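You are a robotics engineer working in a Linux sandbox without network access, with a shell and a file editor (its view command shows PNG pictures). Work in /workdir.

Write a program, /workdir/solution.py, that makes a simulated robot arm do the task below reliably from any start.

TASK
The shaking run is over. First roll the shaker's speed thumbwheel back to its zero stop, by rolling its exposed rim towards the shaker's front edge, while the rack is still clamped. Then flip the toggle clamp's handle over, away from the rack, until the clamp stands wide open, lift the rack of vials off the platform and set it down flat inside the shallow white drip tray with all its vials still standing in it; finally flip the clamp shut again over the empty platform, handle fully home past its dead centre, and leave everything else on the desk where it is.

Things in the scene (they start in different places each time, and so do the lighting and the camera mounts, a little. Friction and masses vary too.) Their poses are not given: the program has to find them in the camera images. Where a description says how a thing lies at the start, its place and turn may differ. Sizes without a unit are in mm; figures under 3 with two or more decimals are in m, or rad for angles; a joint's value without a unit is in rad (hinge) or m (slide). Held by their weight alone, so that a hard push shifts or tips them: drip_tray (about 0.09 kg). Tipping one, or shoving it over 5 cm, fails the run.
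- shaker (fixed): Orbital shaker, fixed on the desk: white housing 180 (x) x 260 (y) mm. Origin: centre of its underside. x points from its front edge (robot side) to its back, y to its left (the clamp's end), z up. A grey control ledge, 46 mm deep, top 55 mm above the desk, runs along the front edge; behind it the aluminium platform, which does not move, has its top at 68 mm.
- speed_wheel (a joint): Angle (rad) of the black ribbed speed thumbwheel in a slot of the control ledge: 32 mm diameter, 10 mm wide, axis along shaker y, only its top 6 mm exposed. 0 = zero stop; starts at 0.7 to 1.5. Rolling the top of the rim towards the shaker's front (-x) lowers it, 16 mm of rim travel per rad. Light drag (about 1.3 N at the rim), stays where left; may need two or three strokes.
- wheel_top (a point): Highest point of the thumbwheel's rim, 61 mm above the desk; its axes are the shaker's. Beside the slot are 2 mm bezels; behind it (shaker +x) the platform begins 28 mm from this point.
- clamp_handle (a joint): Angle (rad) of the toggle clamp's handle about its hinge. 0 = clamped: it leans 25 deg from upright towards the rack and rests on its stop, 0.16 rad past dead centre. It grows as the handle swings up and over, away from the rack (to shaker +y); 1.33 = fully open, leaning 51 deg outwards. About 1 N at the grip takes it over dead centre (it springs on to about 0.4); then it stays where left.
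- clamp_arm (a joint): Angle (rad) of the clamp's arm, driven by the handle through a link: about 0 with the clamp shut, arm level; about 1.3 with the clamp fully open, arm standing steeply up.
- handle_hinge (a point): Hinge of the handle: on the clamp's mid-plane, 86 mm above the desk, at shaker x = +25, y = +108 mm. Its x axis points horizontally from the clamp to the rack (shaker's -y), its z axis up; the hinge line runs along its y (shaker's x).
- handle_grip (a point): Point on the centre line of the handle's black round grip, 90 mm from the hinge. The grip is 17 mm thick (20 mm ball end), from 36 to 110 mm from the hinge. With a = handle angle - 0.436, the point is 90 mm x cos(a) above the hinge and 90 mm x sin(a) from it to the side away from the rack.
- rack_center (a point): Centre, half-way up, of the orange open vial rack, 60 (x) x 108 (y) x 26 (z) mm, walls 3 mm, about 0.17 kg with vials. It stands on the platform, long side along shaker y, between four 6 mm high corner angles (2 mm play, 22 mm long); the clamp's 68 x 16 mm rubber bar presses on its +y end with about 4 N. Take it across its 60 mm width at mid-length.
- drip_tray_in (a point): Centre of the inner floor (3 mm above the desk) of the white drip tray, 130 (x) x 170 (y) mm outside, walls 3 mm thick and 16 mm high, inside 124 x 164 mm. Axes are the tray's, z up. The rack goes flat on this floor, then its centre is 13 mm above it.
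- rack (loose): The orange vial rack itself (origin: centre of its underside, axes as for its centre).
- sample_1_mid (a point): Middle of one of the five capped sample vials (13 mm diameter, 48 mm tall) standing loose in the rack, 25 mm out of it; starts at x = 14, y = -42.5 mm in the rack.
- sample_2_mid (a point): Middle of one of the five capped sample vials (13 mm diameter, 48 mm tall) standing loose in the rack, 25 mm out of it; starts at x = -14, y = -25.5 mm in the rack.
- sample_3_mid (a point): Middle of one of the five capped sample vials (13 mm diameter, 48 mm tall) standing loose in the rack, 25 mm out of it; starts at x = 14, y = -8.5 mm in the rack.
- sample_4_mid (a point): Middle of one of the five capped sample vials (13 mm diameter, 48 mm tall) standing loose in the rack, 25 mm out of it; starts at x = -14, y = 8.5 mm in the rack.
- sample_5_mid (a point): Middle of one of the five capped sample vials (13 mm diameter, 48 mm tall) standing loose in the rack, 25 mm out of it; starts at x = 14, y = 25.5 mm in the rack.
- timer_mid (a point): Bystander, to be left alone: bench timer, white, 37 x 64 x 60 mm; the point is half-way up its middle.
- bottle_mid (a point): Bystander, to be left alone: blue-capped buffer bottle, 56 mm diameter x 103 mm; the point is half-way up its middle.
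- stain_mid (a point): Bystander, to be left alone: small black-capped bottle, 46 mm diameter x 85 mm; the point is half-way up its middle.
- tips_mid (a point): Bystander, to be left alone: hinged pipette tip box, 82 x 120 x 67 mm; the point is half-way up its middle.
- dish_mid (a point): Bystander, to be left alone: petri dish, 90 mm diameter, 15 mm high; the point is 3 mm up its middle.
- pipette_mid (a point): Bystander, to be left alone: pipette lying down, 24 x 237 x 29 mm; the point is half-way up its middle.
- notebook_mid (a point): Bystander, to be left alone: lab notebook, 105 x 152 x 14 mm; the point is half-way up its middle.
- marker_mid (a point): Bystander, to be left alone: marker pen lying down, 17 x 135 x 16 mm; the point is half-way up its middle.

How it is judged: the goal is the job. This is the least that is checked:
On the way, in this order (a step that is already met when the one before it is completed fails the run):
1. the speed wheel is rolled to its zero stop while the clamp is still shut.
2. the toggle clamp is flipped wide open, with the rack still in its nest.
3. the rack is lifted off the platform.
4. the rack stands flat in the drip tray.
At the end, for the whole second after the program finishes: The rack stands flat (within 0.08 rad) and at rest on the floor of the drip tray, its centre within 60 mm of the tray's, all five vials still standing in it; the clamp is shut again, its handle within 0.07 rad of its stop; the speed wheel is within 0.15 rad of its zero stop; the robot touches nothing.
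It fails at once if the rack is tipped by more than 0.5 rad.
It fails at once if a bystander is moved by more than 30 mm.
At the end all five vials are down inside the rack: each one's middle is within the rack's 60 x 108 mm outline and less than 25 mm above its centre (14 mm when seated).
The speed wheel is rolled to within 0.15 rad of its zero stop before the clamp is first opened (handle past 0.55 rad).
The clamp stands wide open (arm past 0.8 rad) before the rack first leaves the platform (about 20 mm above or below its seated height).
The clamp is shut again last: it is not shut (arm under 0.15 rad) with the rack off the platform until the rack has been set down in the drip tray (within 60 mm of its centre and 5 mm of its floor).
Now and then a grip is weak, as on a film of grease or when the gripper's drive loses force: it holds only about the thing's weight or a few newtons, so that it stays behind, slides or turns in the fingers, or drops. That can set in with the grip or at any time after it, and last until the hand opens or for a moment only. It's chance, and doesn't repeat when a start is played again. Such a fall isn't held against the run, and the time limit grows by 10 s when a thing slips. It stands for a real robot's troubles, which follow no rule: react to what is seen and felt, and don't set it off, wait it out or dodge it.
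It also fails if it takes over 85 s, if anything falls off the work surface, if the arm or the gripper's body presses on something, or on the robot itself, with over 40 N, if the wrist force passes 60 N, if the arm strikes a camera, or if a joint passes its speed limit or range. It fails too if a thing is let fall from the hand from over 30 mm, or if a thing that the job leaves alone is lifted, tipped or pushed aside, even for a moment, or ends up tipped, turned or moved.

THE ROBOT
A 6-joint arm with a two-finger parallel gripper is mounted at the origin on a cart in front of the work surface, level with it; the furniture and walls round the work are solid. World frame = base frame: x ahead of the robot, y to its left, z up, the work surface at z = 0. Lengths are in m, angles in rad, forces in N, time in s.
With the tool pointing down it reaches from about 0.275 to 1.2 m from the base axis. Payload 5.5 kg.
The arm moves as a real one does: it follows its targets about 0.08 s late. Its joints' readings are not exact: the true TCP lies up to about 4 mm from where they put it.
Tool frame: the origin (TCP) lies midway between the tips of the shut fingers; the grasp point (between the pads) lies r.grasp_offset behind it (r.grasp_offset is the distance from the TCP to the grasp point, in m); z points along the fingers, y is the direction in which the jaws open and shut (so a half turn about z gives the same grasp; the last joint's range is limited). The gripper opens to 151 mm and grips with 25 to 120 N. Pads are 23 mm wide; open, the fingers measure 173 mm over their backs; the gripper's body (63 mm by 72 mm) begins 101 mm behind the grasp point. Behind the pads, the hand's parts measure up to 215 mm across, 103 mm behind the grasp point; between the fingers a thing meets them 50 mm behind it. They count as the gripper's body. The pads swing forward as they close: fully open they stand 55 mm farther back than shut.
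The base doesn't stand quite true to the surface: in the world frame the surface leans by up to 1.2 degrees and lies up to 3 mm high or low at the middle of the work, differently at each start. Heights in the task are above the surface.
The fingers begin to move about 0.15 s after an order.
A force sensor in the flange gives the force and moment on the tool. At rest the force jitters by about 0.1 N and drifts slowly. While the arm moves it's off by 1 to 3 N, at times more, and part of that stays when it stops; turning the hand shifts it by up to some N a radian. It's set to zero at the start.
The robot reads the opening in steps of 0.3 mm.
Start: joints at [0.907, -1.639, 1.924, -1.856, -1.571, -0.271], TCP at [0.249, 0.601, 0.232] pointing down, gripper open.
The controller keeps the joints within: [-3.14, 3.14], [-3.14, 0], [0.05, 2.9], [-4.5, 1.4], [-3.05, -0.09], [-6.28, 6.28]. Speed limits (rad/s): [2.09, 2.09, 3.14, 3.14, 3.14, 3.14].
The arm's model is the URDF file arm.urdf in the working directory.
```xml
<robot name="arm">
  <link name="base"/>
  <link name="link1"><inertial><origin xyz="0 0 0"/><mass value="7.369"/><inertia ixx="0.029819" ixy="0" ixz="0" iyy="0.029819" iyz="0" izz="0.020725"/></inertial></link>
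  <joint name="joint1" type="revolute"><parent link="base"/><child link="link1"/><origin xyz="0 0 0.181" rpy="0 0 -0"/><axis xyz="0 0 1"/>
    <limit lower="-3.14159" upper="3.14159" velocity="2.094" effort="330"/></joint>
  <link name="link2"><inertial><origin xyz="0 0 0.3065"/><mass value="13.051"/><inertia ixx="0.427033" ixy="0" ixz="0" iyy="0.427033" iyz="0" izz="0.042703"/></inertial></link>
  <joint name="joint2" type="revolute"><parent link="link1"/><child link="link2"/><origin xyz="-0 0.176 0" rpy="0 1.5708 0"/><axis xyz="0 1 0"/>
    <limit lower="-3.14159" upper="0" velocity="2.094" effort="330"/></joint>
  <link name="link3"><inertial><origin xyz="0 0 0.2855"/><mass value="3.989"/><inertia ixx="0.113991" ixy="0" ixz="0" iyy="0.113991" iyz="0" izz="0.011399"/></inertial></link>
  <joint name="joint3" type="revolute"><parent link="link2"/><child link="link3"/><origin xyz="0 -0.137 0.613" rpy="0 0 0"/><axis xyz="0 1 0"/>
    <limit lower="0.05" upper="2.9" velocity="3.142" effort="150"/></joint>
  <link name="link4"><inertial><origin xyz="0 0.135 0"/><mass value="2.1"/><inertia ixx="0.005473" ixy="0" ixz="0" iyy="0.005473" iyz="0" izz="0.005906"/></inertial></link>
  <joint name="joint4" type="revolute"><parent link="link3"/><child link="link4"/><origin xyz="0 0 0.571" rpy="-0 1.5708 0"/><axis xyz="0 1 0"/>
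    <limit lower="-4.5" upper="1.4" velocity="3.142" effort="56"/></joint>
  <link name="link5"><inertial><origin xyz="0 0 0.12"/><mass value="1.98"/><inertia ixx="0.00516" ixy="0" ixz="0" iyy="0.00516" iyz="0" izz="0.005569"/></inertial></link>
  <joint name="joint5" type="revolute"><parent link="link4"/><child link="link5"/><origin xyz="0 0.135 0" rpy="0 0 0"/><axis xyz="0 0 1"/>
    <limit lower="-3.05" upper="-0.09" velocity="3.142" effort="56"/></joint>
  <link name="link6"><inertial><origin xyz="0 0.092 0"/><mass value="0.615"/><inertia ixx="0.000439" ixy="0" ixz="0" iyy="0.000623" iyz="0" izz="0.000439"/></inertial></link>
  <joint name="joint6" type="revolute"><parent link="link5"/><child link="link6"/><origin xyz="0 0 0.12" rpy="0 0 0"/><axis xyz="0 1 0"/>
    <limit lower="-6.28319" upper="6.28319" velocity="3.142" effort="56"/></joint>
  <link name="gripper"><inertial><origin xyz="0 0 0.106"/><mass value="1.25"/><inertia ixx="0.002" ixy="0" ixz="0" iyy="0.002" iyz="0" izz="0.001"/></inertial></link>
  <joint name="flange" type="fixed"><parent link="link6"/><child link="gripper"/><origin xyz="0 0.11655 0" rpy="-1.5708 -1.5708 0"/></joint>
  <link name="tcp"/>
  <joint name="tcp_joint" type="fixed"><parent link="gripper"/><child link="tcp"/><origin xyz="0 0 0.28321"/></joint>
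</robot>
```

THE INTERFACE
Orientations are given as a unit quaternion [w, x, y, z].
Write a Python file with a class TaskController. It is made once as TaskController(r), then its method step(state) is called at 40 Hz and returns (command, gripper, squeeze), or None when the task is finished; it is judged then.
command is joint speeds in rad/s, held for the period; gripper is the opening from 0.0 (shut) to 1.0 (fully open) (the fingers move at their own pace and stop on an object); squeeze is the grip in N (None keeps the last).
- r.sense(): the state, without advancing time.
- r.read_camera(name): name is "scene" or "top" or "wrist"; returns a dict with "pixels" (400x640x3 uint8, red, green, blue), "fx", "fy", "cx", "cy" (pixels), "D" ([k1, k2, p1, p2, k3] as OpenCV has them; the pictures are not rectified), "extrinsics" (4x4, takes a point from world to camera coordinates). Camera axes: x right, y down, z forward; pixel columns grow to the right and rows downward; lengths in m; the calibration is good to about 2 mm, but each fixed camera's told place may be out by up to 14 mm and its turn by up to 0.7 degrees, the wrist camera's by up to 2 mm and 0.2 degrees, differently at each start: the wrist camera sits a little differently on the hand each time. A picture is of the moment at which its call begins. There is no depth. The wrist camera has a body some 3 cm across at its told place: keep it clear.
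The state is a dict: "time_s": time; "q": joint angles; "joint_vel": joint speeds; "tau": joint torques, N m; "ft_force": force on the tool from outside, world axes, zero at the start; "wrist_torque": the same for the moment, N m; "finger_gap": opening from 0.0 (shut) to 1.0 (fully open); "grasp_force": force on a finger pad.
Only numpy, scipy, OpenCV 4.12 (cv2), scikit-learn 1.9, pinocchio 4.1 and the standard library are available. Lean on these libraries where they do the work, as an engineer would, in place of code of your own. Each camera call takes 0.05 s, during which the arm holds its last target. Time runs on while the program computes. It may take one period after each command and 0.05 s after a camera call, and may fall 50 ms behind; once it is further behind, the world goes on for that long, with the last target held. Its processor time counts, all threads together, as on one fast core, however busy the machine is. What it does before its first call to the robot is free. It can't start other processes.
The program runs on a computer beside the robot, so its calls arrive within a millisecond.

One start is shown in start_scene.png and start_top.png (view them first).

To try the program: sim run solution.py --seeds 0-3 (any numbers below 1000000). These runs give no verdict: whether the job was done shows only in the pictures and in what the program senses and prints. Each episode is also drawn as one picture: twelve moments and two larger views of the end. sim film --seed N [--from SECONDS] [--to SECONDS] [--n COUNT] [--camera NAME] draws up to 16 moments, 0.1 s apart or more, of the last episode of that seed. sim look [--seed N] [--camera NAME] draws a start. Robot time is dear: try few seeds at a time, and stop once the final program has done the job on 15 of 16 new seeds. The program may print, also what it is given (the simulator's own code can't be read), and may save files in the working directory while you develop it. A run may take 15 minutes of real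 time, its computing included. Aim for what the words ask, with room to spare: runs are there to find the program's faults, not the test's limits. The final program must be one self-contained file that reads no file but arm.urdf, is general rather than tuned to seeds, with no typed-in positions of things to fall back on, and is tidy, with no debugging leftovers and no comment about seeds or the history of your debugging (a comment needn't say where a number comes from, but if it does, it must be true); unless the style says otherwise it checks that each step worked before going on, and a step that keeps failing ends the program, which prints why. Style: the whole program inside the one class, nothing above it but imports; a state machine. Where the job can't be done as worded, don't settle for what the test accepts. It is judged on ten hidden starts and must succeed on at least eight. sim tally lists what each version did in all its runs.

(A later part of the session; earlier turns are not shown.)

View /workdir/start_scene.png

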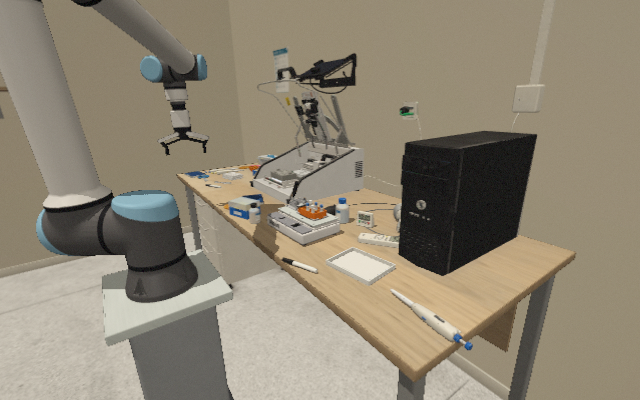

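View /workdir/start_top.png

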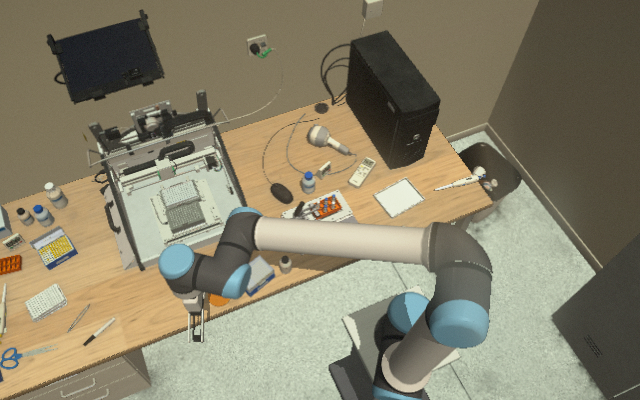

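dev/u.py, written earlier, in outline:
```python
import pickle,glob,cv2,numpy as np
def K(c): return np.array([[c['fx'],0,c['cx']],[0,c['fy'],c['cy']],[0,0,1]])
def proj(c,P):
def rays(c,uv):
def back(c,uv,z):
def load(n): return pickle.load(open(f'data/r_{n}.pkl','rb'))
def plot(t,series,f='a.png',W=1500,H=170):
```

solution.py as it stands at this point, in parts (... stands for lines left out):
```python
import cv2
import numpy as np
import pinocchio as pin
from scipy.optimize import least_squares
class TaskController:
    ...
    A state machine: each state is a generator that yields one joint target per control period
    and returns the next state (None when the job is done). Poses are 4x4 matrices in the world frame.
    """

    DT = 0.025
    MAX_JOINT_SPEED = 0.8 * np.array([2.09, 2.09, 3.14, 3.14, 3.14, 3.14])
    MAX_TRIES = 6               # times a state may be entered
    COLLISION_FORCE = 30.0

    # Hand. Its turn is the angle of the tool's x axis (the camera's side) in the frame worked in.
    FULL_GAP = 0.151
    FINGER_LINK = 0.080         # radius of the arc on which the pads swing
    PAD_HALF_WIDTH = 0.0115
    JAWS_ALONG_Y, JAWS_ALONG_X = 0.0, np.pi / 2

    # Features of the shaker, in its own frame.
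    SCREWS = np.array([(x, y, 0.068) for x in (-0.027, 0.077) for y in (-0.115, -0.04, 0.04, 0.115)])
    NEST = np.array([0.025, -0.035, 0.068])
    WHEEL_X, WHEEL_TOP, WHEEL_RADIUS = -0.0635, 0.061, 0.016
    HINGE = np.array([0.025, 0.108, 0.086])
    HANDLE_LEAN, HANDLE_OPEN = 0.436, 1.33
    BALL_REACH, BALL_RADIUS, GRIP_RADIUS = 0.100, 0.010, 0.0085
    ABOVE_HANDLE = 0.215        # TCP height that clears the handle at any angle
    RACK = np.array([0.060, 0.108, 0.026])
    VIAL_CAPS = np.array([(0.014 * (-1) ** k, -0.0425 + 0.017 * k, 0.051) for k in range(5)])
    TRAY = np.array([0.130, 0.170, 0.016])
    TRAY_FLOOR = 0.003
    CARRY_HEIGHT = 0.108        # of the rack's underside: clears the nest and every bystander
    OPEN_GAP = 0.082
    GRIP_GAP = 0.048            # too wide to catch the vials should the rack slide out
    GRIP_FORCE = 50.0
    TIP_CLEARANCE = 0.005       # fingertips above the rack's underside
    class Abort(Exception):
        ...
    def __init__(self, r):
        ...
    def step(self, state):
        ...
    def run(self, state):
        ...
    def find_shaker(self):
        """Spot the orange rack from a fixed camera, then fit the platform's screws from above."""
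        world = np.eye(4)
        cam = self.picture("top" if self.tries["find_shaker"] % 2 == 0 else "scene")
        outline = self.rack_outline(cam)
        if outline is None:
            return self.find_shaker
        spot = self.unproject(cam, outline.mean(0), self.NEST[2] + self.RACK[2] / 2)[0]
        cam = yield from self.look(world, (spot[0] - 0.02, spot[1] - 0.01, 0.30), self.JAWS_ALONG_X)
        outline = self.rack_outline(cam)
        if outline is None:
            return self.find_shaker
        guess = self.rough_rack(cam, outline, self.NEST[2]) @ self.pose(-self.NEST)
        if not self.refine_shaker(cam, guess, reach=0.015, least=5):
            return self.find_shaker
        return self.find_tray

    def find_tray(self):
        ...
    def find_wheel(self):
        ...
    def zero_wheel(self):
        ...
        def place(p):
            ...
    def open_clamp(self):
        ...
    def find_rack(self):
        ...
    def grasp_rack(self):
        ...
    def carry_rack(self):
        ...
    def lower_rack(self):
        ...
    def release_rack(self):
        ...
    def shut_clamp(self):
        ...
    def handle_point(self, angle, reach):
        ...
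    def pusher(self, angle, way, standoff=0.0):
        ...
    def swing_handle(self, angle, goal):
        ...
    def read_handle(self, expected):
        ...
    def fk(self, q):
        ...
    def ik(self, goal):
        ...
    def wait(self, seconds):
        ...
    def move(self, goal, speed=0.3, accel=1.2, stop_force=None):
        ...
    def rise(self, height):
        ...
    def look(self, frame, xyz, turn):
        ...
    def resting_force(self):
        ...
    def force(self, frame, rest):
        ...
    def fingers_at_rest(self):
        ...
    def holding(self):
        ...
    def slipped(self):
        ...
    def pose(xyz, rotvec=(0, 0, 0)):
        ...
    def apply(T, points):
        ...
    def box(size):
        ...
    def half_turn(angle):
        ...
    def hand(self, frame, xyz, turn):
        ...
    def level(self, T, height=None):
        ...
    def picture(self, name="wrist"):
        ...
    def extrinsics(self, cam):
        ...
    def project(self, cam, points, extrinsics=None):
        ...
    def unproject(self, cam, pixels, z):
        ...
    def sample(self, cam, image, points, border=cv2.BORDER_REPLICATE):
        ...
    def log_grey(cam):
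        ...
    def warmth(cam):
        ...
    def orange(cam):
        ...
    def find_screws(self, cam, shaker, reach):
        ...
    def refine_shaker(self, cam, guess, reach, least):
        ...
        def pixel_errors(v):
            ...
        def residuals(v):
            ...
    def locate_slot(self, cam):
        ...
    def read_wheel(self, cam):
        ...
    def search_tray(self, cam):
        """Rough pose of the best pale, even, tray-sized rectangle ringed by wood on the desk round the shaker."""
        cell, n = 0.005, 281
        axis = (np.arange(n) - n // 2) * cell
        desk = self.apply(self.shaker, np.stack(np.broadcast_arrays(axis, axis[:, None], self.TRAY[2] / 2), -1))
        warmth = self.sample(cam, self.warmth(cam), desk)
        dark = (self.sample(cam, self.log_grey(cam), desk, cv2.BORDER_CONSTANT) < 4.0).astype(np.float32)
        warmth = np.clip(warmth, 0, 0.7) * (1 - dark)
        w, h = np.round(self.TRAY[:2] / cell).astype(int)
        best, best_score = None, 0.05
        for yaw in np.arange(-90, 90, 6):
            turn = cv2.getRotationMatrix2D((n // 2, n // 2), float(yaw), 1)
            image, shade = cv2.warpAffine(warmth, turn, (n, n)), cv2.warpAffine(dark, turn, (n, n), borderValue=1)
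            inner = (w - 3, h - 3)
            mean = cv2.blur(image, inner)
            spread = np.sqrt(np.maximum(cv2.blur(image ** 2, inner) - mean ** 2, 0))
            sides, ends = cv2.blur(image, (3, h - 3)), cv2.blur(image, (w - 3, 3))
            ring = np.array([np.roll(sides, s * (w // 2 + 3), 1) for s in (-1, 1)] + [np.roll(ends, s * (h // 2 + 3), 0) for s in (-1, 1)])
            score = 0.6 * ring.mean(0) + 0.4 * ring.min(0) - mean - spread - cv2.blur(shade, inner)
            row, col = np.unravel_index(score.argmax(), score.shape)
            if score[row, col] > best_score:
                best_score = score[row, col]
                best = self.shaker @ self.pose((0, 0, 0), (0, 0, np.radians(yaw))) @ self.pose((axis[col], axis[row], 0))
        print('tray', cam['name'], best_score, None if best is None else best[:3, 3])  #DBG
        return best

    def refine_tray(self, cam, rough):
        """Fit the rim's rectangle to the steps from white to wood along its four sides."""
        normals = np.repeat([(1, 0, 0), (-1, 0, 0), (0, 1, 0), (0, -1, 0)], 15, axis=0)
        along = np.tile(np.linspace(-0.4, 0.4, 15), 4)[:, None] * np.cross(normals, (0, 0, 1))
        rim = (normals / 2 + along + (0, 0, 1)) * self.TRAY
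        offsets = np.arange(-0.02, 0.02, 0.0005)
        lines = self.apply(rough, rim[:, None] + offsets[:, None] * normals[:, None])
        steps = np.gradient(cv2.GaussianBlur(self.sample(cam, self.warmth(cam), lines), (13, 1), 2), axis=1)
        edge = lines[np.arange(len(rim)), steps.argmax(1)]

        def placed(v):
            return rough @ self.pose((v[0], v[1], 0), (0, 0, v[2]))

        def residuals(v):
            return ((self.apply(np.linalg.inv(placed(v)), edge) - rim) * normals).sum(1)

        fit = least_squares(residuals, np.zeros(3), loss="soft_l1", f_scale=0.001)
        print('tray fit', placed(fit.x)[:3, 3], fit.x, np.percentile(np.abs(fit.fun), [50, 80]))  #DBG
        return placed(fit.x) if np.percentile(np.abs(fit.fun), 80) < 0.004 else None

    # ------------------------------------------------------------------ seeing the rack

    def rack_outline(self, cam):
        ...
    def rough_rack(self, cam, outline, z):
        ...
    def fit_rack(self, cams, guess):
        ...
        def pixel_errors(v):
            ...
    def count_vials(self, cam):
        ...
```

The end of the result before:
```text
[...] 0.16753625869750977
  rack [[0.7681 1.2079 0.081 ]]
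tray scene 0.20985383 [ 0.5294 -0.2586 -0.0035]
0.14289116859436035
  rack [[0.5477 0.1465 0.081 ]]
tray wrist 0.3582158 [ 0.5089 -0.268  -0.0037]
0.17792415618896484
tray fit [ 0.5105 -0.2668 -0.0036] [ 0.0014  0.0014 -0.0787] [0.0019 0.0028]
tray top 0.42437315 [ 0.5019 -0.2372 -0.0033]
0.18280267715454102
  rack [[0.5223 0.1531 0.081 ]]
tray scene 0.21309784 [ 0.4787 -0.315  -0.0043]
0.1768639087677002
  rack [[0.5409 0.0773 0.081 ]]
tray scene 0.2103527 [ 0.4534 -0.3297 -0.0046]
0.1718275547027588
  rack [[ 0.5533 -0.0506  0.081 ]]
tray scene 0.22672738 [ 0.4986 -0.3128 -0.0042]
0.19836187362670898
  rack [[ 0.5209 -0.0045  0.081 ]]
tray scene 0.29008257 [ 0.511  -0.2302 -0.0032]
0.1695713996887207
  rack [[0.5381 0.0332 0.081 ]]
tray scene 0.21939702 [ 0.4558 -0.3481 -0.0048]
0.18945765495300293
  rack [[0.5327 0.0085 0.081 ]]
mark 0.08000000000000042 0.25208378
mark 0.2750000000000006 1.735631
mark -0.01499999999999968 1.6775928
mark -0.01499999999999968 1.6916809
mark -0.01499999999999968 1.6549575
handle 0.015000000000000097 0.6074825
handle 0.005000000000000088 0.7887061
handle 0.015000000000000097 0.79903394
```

```bash
cd /workdir; python - <<'E'
s=open('solution.py').read()
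s=s.replace("best, best_score = None, 0.05","best, best_score = None, 0.1")
s=s.replace("""- rim) * normals).sum(1)
""","""- rim) * normals).sum(1) - v[3]
""").replace("least_squares(residuals, np.zeros(3), loss","least_squares(residuals, np.zeros(4), loss")
s=s.replace("if np.percentile(np.abs(fit.fun), 80) < 0.004 else","if np.percentile(np.abs(fit.fun), 75) < 0.003 and abs(fit.x[3]) < 0.006 else")
s=s.replace("""self.RACK[2] / 2)[0]
""","""self.RACK[2] / 2)[0]
        if np.linalg.norm(spot) > self.REACH:
            return self.find_shaker
""").replace("    COLLISION_FORCE = 30.0\n","    COLLISION_FORCE = 30.0\n    REACH = 1.1\n")
open('solution.py','w').write(s)
E
cat > dev/go.sh <<'E'
cat solution.py dev/log.py > dev/t.py; sim run dev/t.py --seeds $1
E
sh dev/go.sh 3
```

```text
seed 3: ran (67.6 s)
  peaks (forces smoothed over 0.04 s; joint_speed as a share of its limit): {'wrist_N': 21.6, 'joint_speed': 0.66}
  printed:
    shaker [ 0.5097  0.0173 -0.0017 -0.     -0.0059  0.0706  0.      0.      0.      0.      0.0002  0.0001] 6 0.06359711169192532
    tray scene 0.21084034 [ 0.4308 -0.3302 -0.0023]
    tray wrist 0.32842523 [ 0.4362 -0.32   -0.0022]
    tray fit [ 0.4373 -0.3211 -0.0022] [ 0.0014 -0.0008  0.0741 -0.0001] [0.0001 0.0002]
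    shaker [ 0.5121  0.0177 -0.0024 -0.0008 -0.0131  0.071  -0.0012  0.0002  0.0001 -0.0006 -0.0014 -0.0003] 7 0.0788251086459434
    slot -0.052999999999999936 0.9109998
    mark 0.2950000000000006 1.5070553
    mark 0.035000000000000364 1.4032488
    mark 0.035000000000000364 1.4241326
    handle 0.010000000000000092 0.617659
    handle 1.3000000000000012 0.6037051
    rack [ 0.0257 -0.035   0.0635] [0.0494 0.3187 0.0606] [-0.0184 -0.0044 -0.0086  0.4761] 0.6453131578101133
    change 0.2884281581485053
    change 0.6503375120540019
    The rack slipped in the fingers; putting it down to take it again.
    rack [ 0.0251 -0.0341  0.069 ] [0.0486 0.3194 0.0661] [0.0591 0.0362 0.0137 1.5796] 1.1667172170904034
    change 0.02775484936029715
    change 0.10266198926950063
    change 0.1284564589352043
    rack [-0.0986 -0.3331 -0.0004] [ 0.0002 -0.0004 -0.0039] [ 0.0132 -0.0096 -0.0048  1.5914] 0.5228083493100992
    handle 1.3000000000000012 0.6049435
    handle 1.4400000000000013 0.29735982
    handle 0.010000000000000092 0.59951806
    Done.
    data/r_49124.pkl find_shaker@0.0 find_tray@2.6 find_wheel@4.6 zero_wheel@6.2 zero_wheel@11.4 zero_wheel@15.4 open_clamp@20.3 open_clamp@28.2 find_rack@29.0 grasp_rack@31.3 carry_rack@34.0 lower_rack@35.2 release_rack@36.1 find_rack@37.2 grasp_rack@39.1 carry_rack@41.8 lower_rack@44.9 release_rack@47.8 find_rack@48.8 shut_clamp@50.7 shut_clamp@56.7 shut_clamp@65.0
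seed 3 drawn, picture: /workdir/pics/film_4_3.png
1 run
```

```bash
cd /workdir; cat >> dev/u.py <<'E'
def sheet(n,t0,t1,f='b.png',k=3,sc=.8):
    P=[c for c in load(n)['pics'] if t0<=c['t']<=t1];I=[]
    for c in P:
        im=cv2.resize(c['pixels'][...,::-1].copy(),None,fx=sc,fy=sc,interpolation=cv2.INTER_AREA);cv2.putText(im,'%.1f %s'%(c['t'],c['state']),(5,15),0,.5,(0,255,255));I.append(im)
    while len(I)%k:I.append(I[0]*0)
    cv2.imwrite(f,np.vstack([np.hstack(I[i:i+k]) for i in range(0,len(I),k)]))
E
python -c "
from dev.u import *
show(49124,20,68);sheet(49124,20,68)"
```

View /workdir/a.png

View /workdir/b.png

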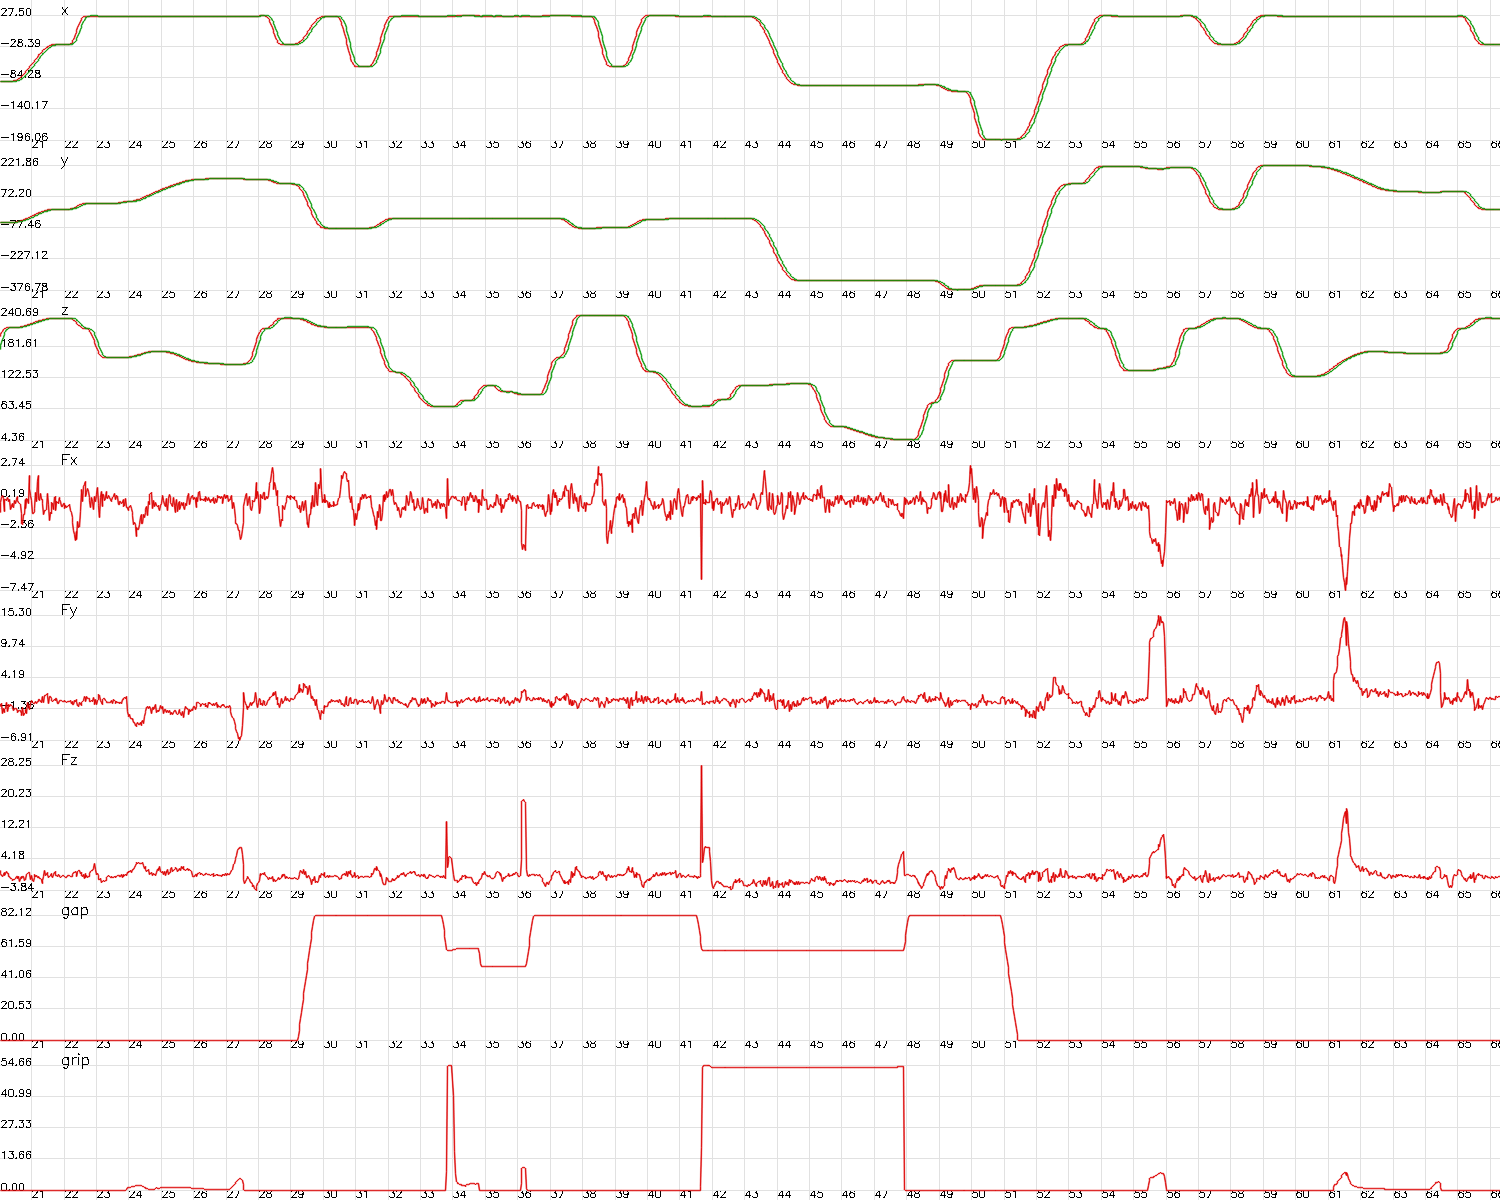

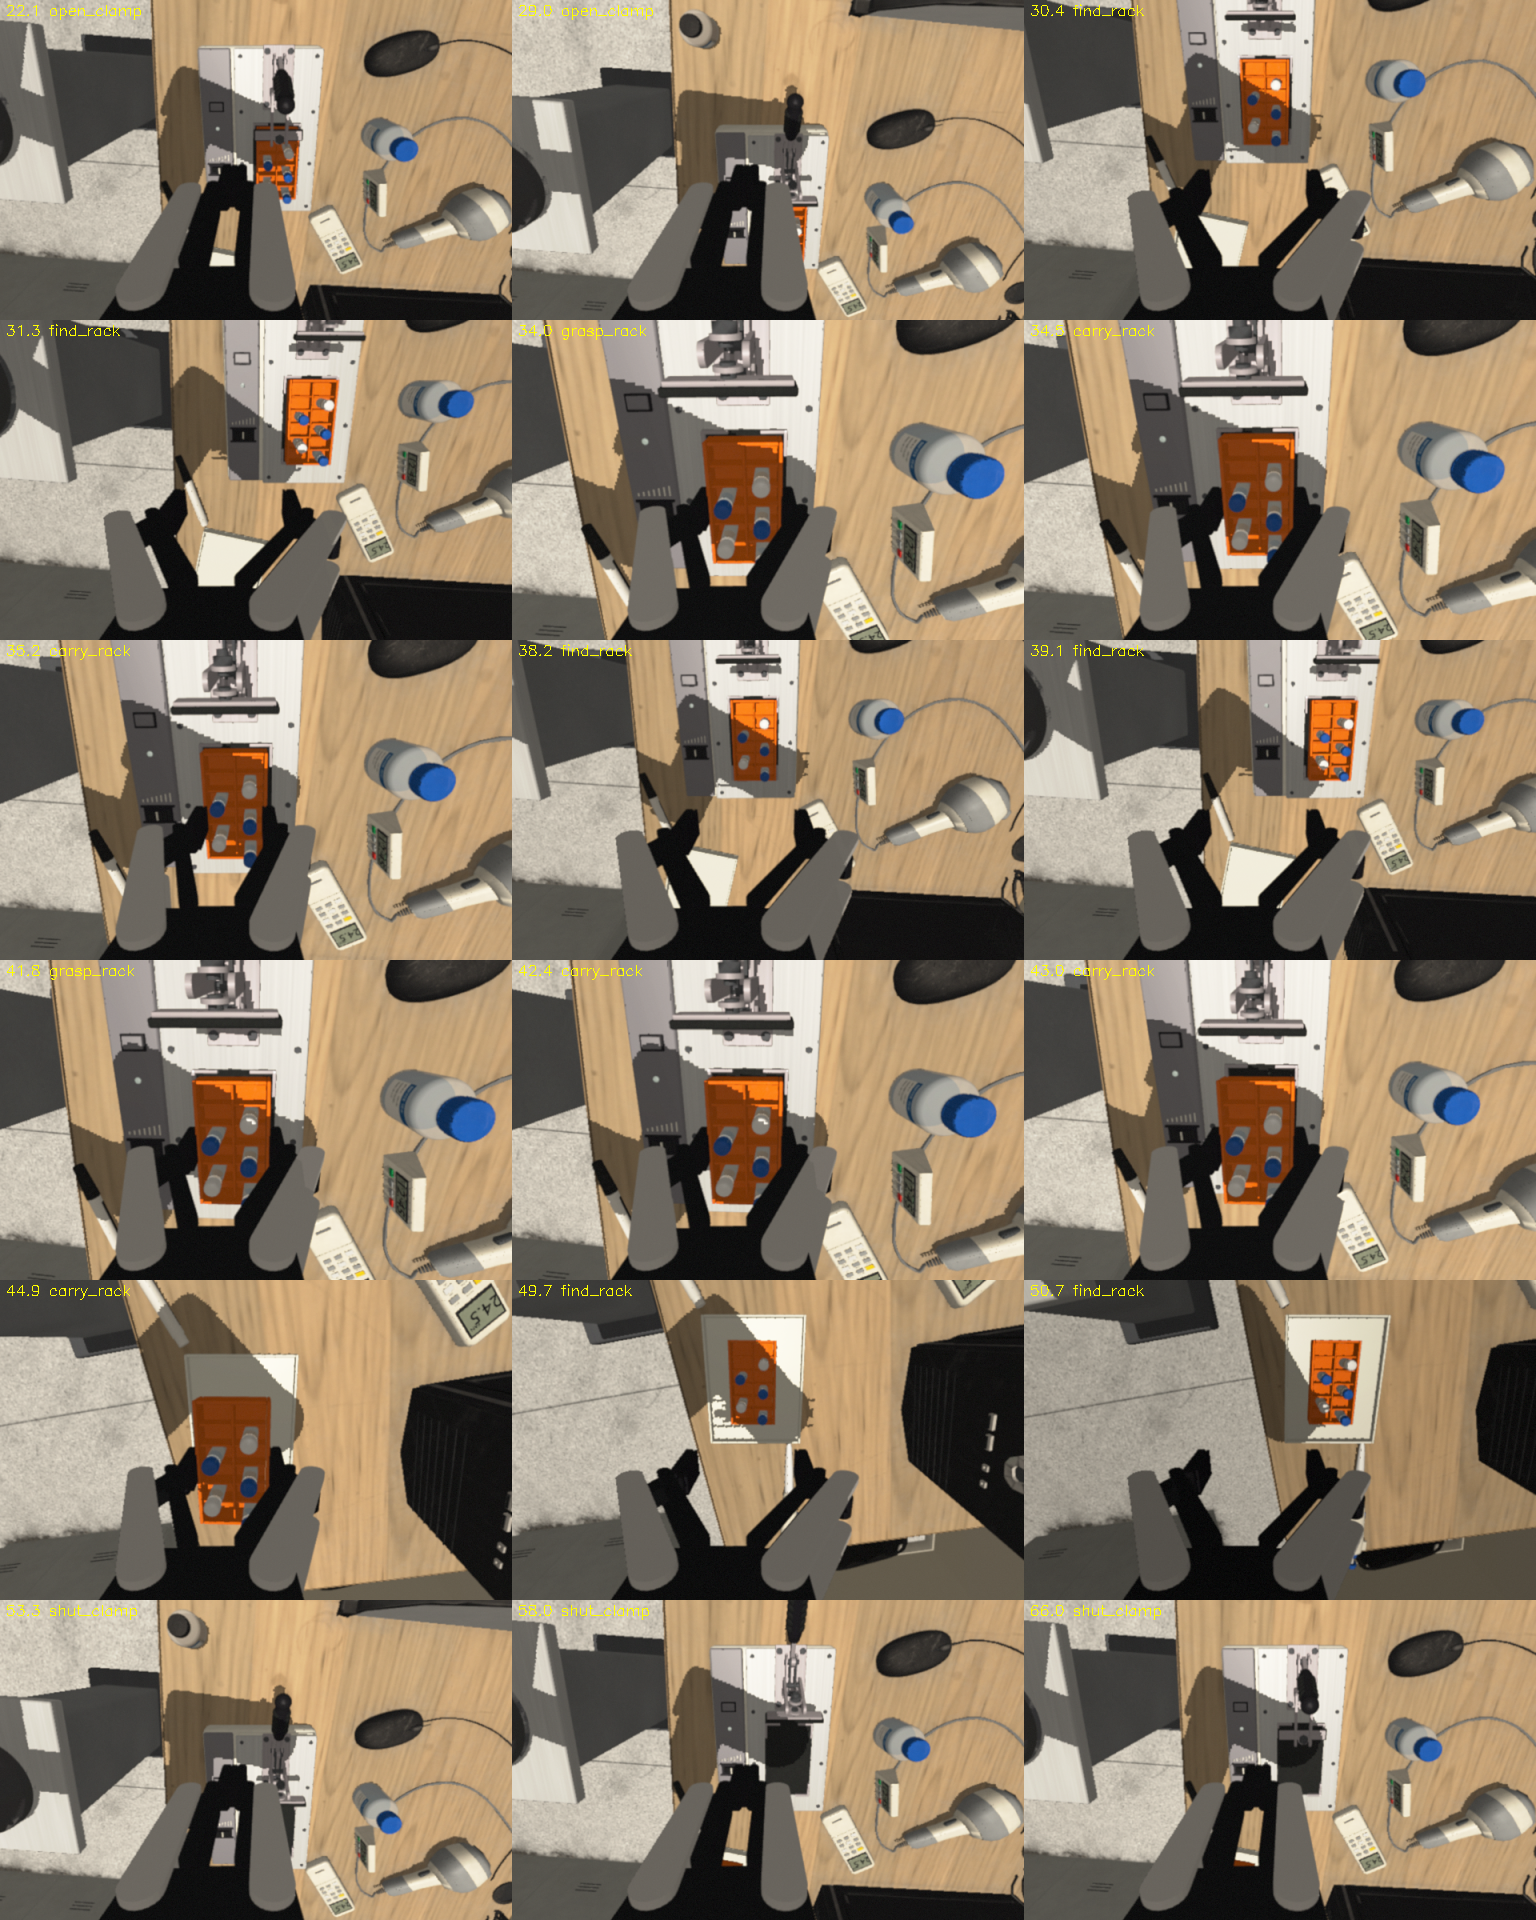

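```bash
cd /workdir; cat > dev/v3.py <<'E'
from u import *
exec(open('solution.py').read())
s=TaskController.__new__(TaskController)
D=load(49124);P=D['pics'];s.shaker=D['shaker'];s.mount=D['mount'];s.tray=D['tray']
out=[]
for c in [c for c in P if c['state'] in('find_rack','grasp_rack','carry_rack')]:
    o=s.rack_outline(c);x,y=(o.mean(0)).astype(int);x0,y0=max(x-60,0),max(y-90,0)
    im=c['pixels'][...,::-1].copy();m=s.orange(c);h=cv2.cvtColor(c['pixels'],cv2.COLOR_RGB2HSV)
    out.append(np.vstack([cv2.resize(a[y0:y0+190,x0:x0+120],None,fx=1.3,fy=1.3,interpolation=0) for a in(im,np.dstack([m]*3),np.dstack([h[...,1]]*3),np.dstack([np.clip(h[...,0]*10.,0,255).astype('u1')]*3))]))
cv2.imwrite('a.png',np.hstack(out))
F=[c for c in P if c['state']=='find_rack'];out=[]
for a,b in zip(F[::2],F[1::2]):
    T=s.fit_rack([a,b],s.rough_rack(a,s.rack_outline(a),.06 if a['t']<45 else 0))
    for c in(a,b):
        o=s.rack_outline(c);x0,y0=o.mean(0).astype(int)-(45,65);y0=max(y0,0);im=cv2.resize(c['pixels'][y0:y0+135,x0:x0+90,::-1],None,fx=3.5,fy=3.5,interpolation=0)
        for p in s.project(c,s.apply(T,s.box(s.RACK))):cv2.circle(im,((p-(x0,y0)+.5)*3.5).astype(int),2,(0,255,0),-1)
        cv2.polylines(im,[((o-(x0,y0)+.5)*3.5).astype('i4')],1,(255,255,0));out.append(im)
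cv2.imwrite('b.png',np.hstack(out))
E
python dev/v3.py
```

View /workdir/a.png

View /workdir/b.png

```text
rack [ 0.0257 -0.035   0.0635] [0.0494 0.3187 0.0606] [-0.0184 -0.0044 -0.0086  0.4761] 0.6453114267117949
rack [ 0.0255 -0.0344  0.0681] [0.049  0.3192 0.0652] [0.0346 0.0203 0.0112 1.4694] 1.1741288872935636
rack [-0.0986 -0.3331 -0.0004] [ 0.0002 -0.0004 -0.0039] [ 0.0132 -0.0096 -0.0048  1.5914] 0.5228090312252522
```

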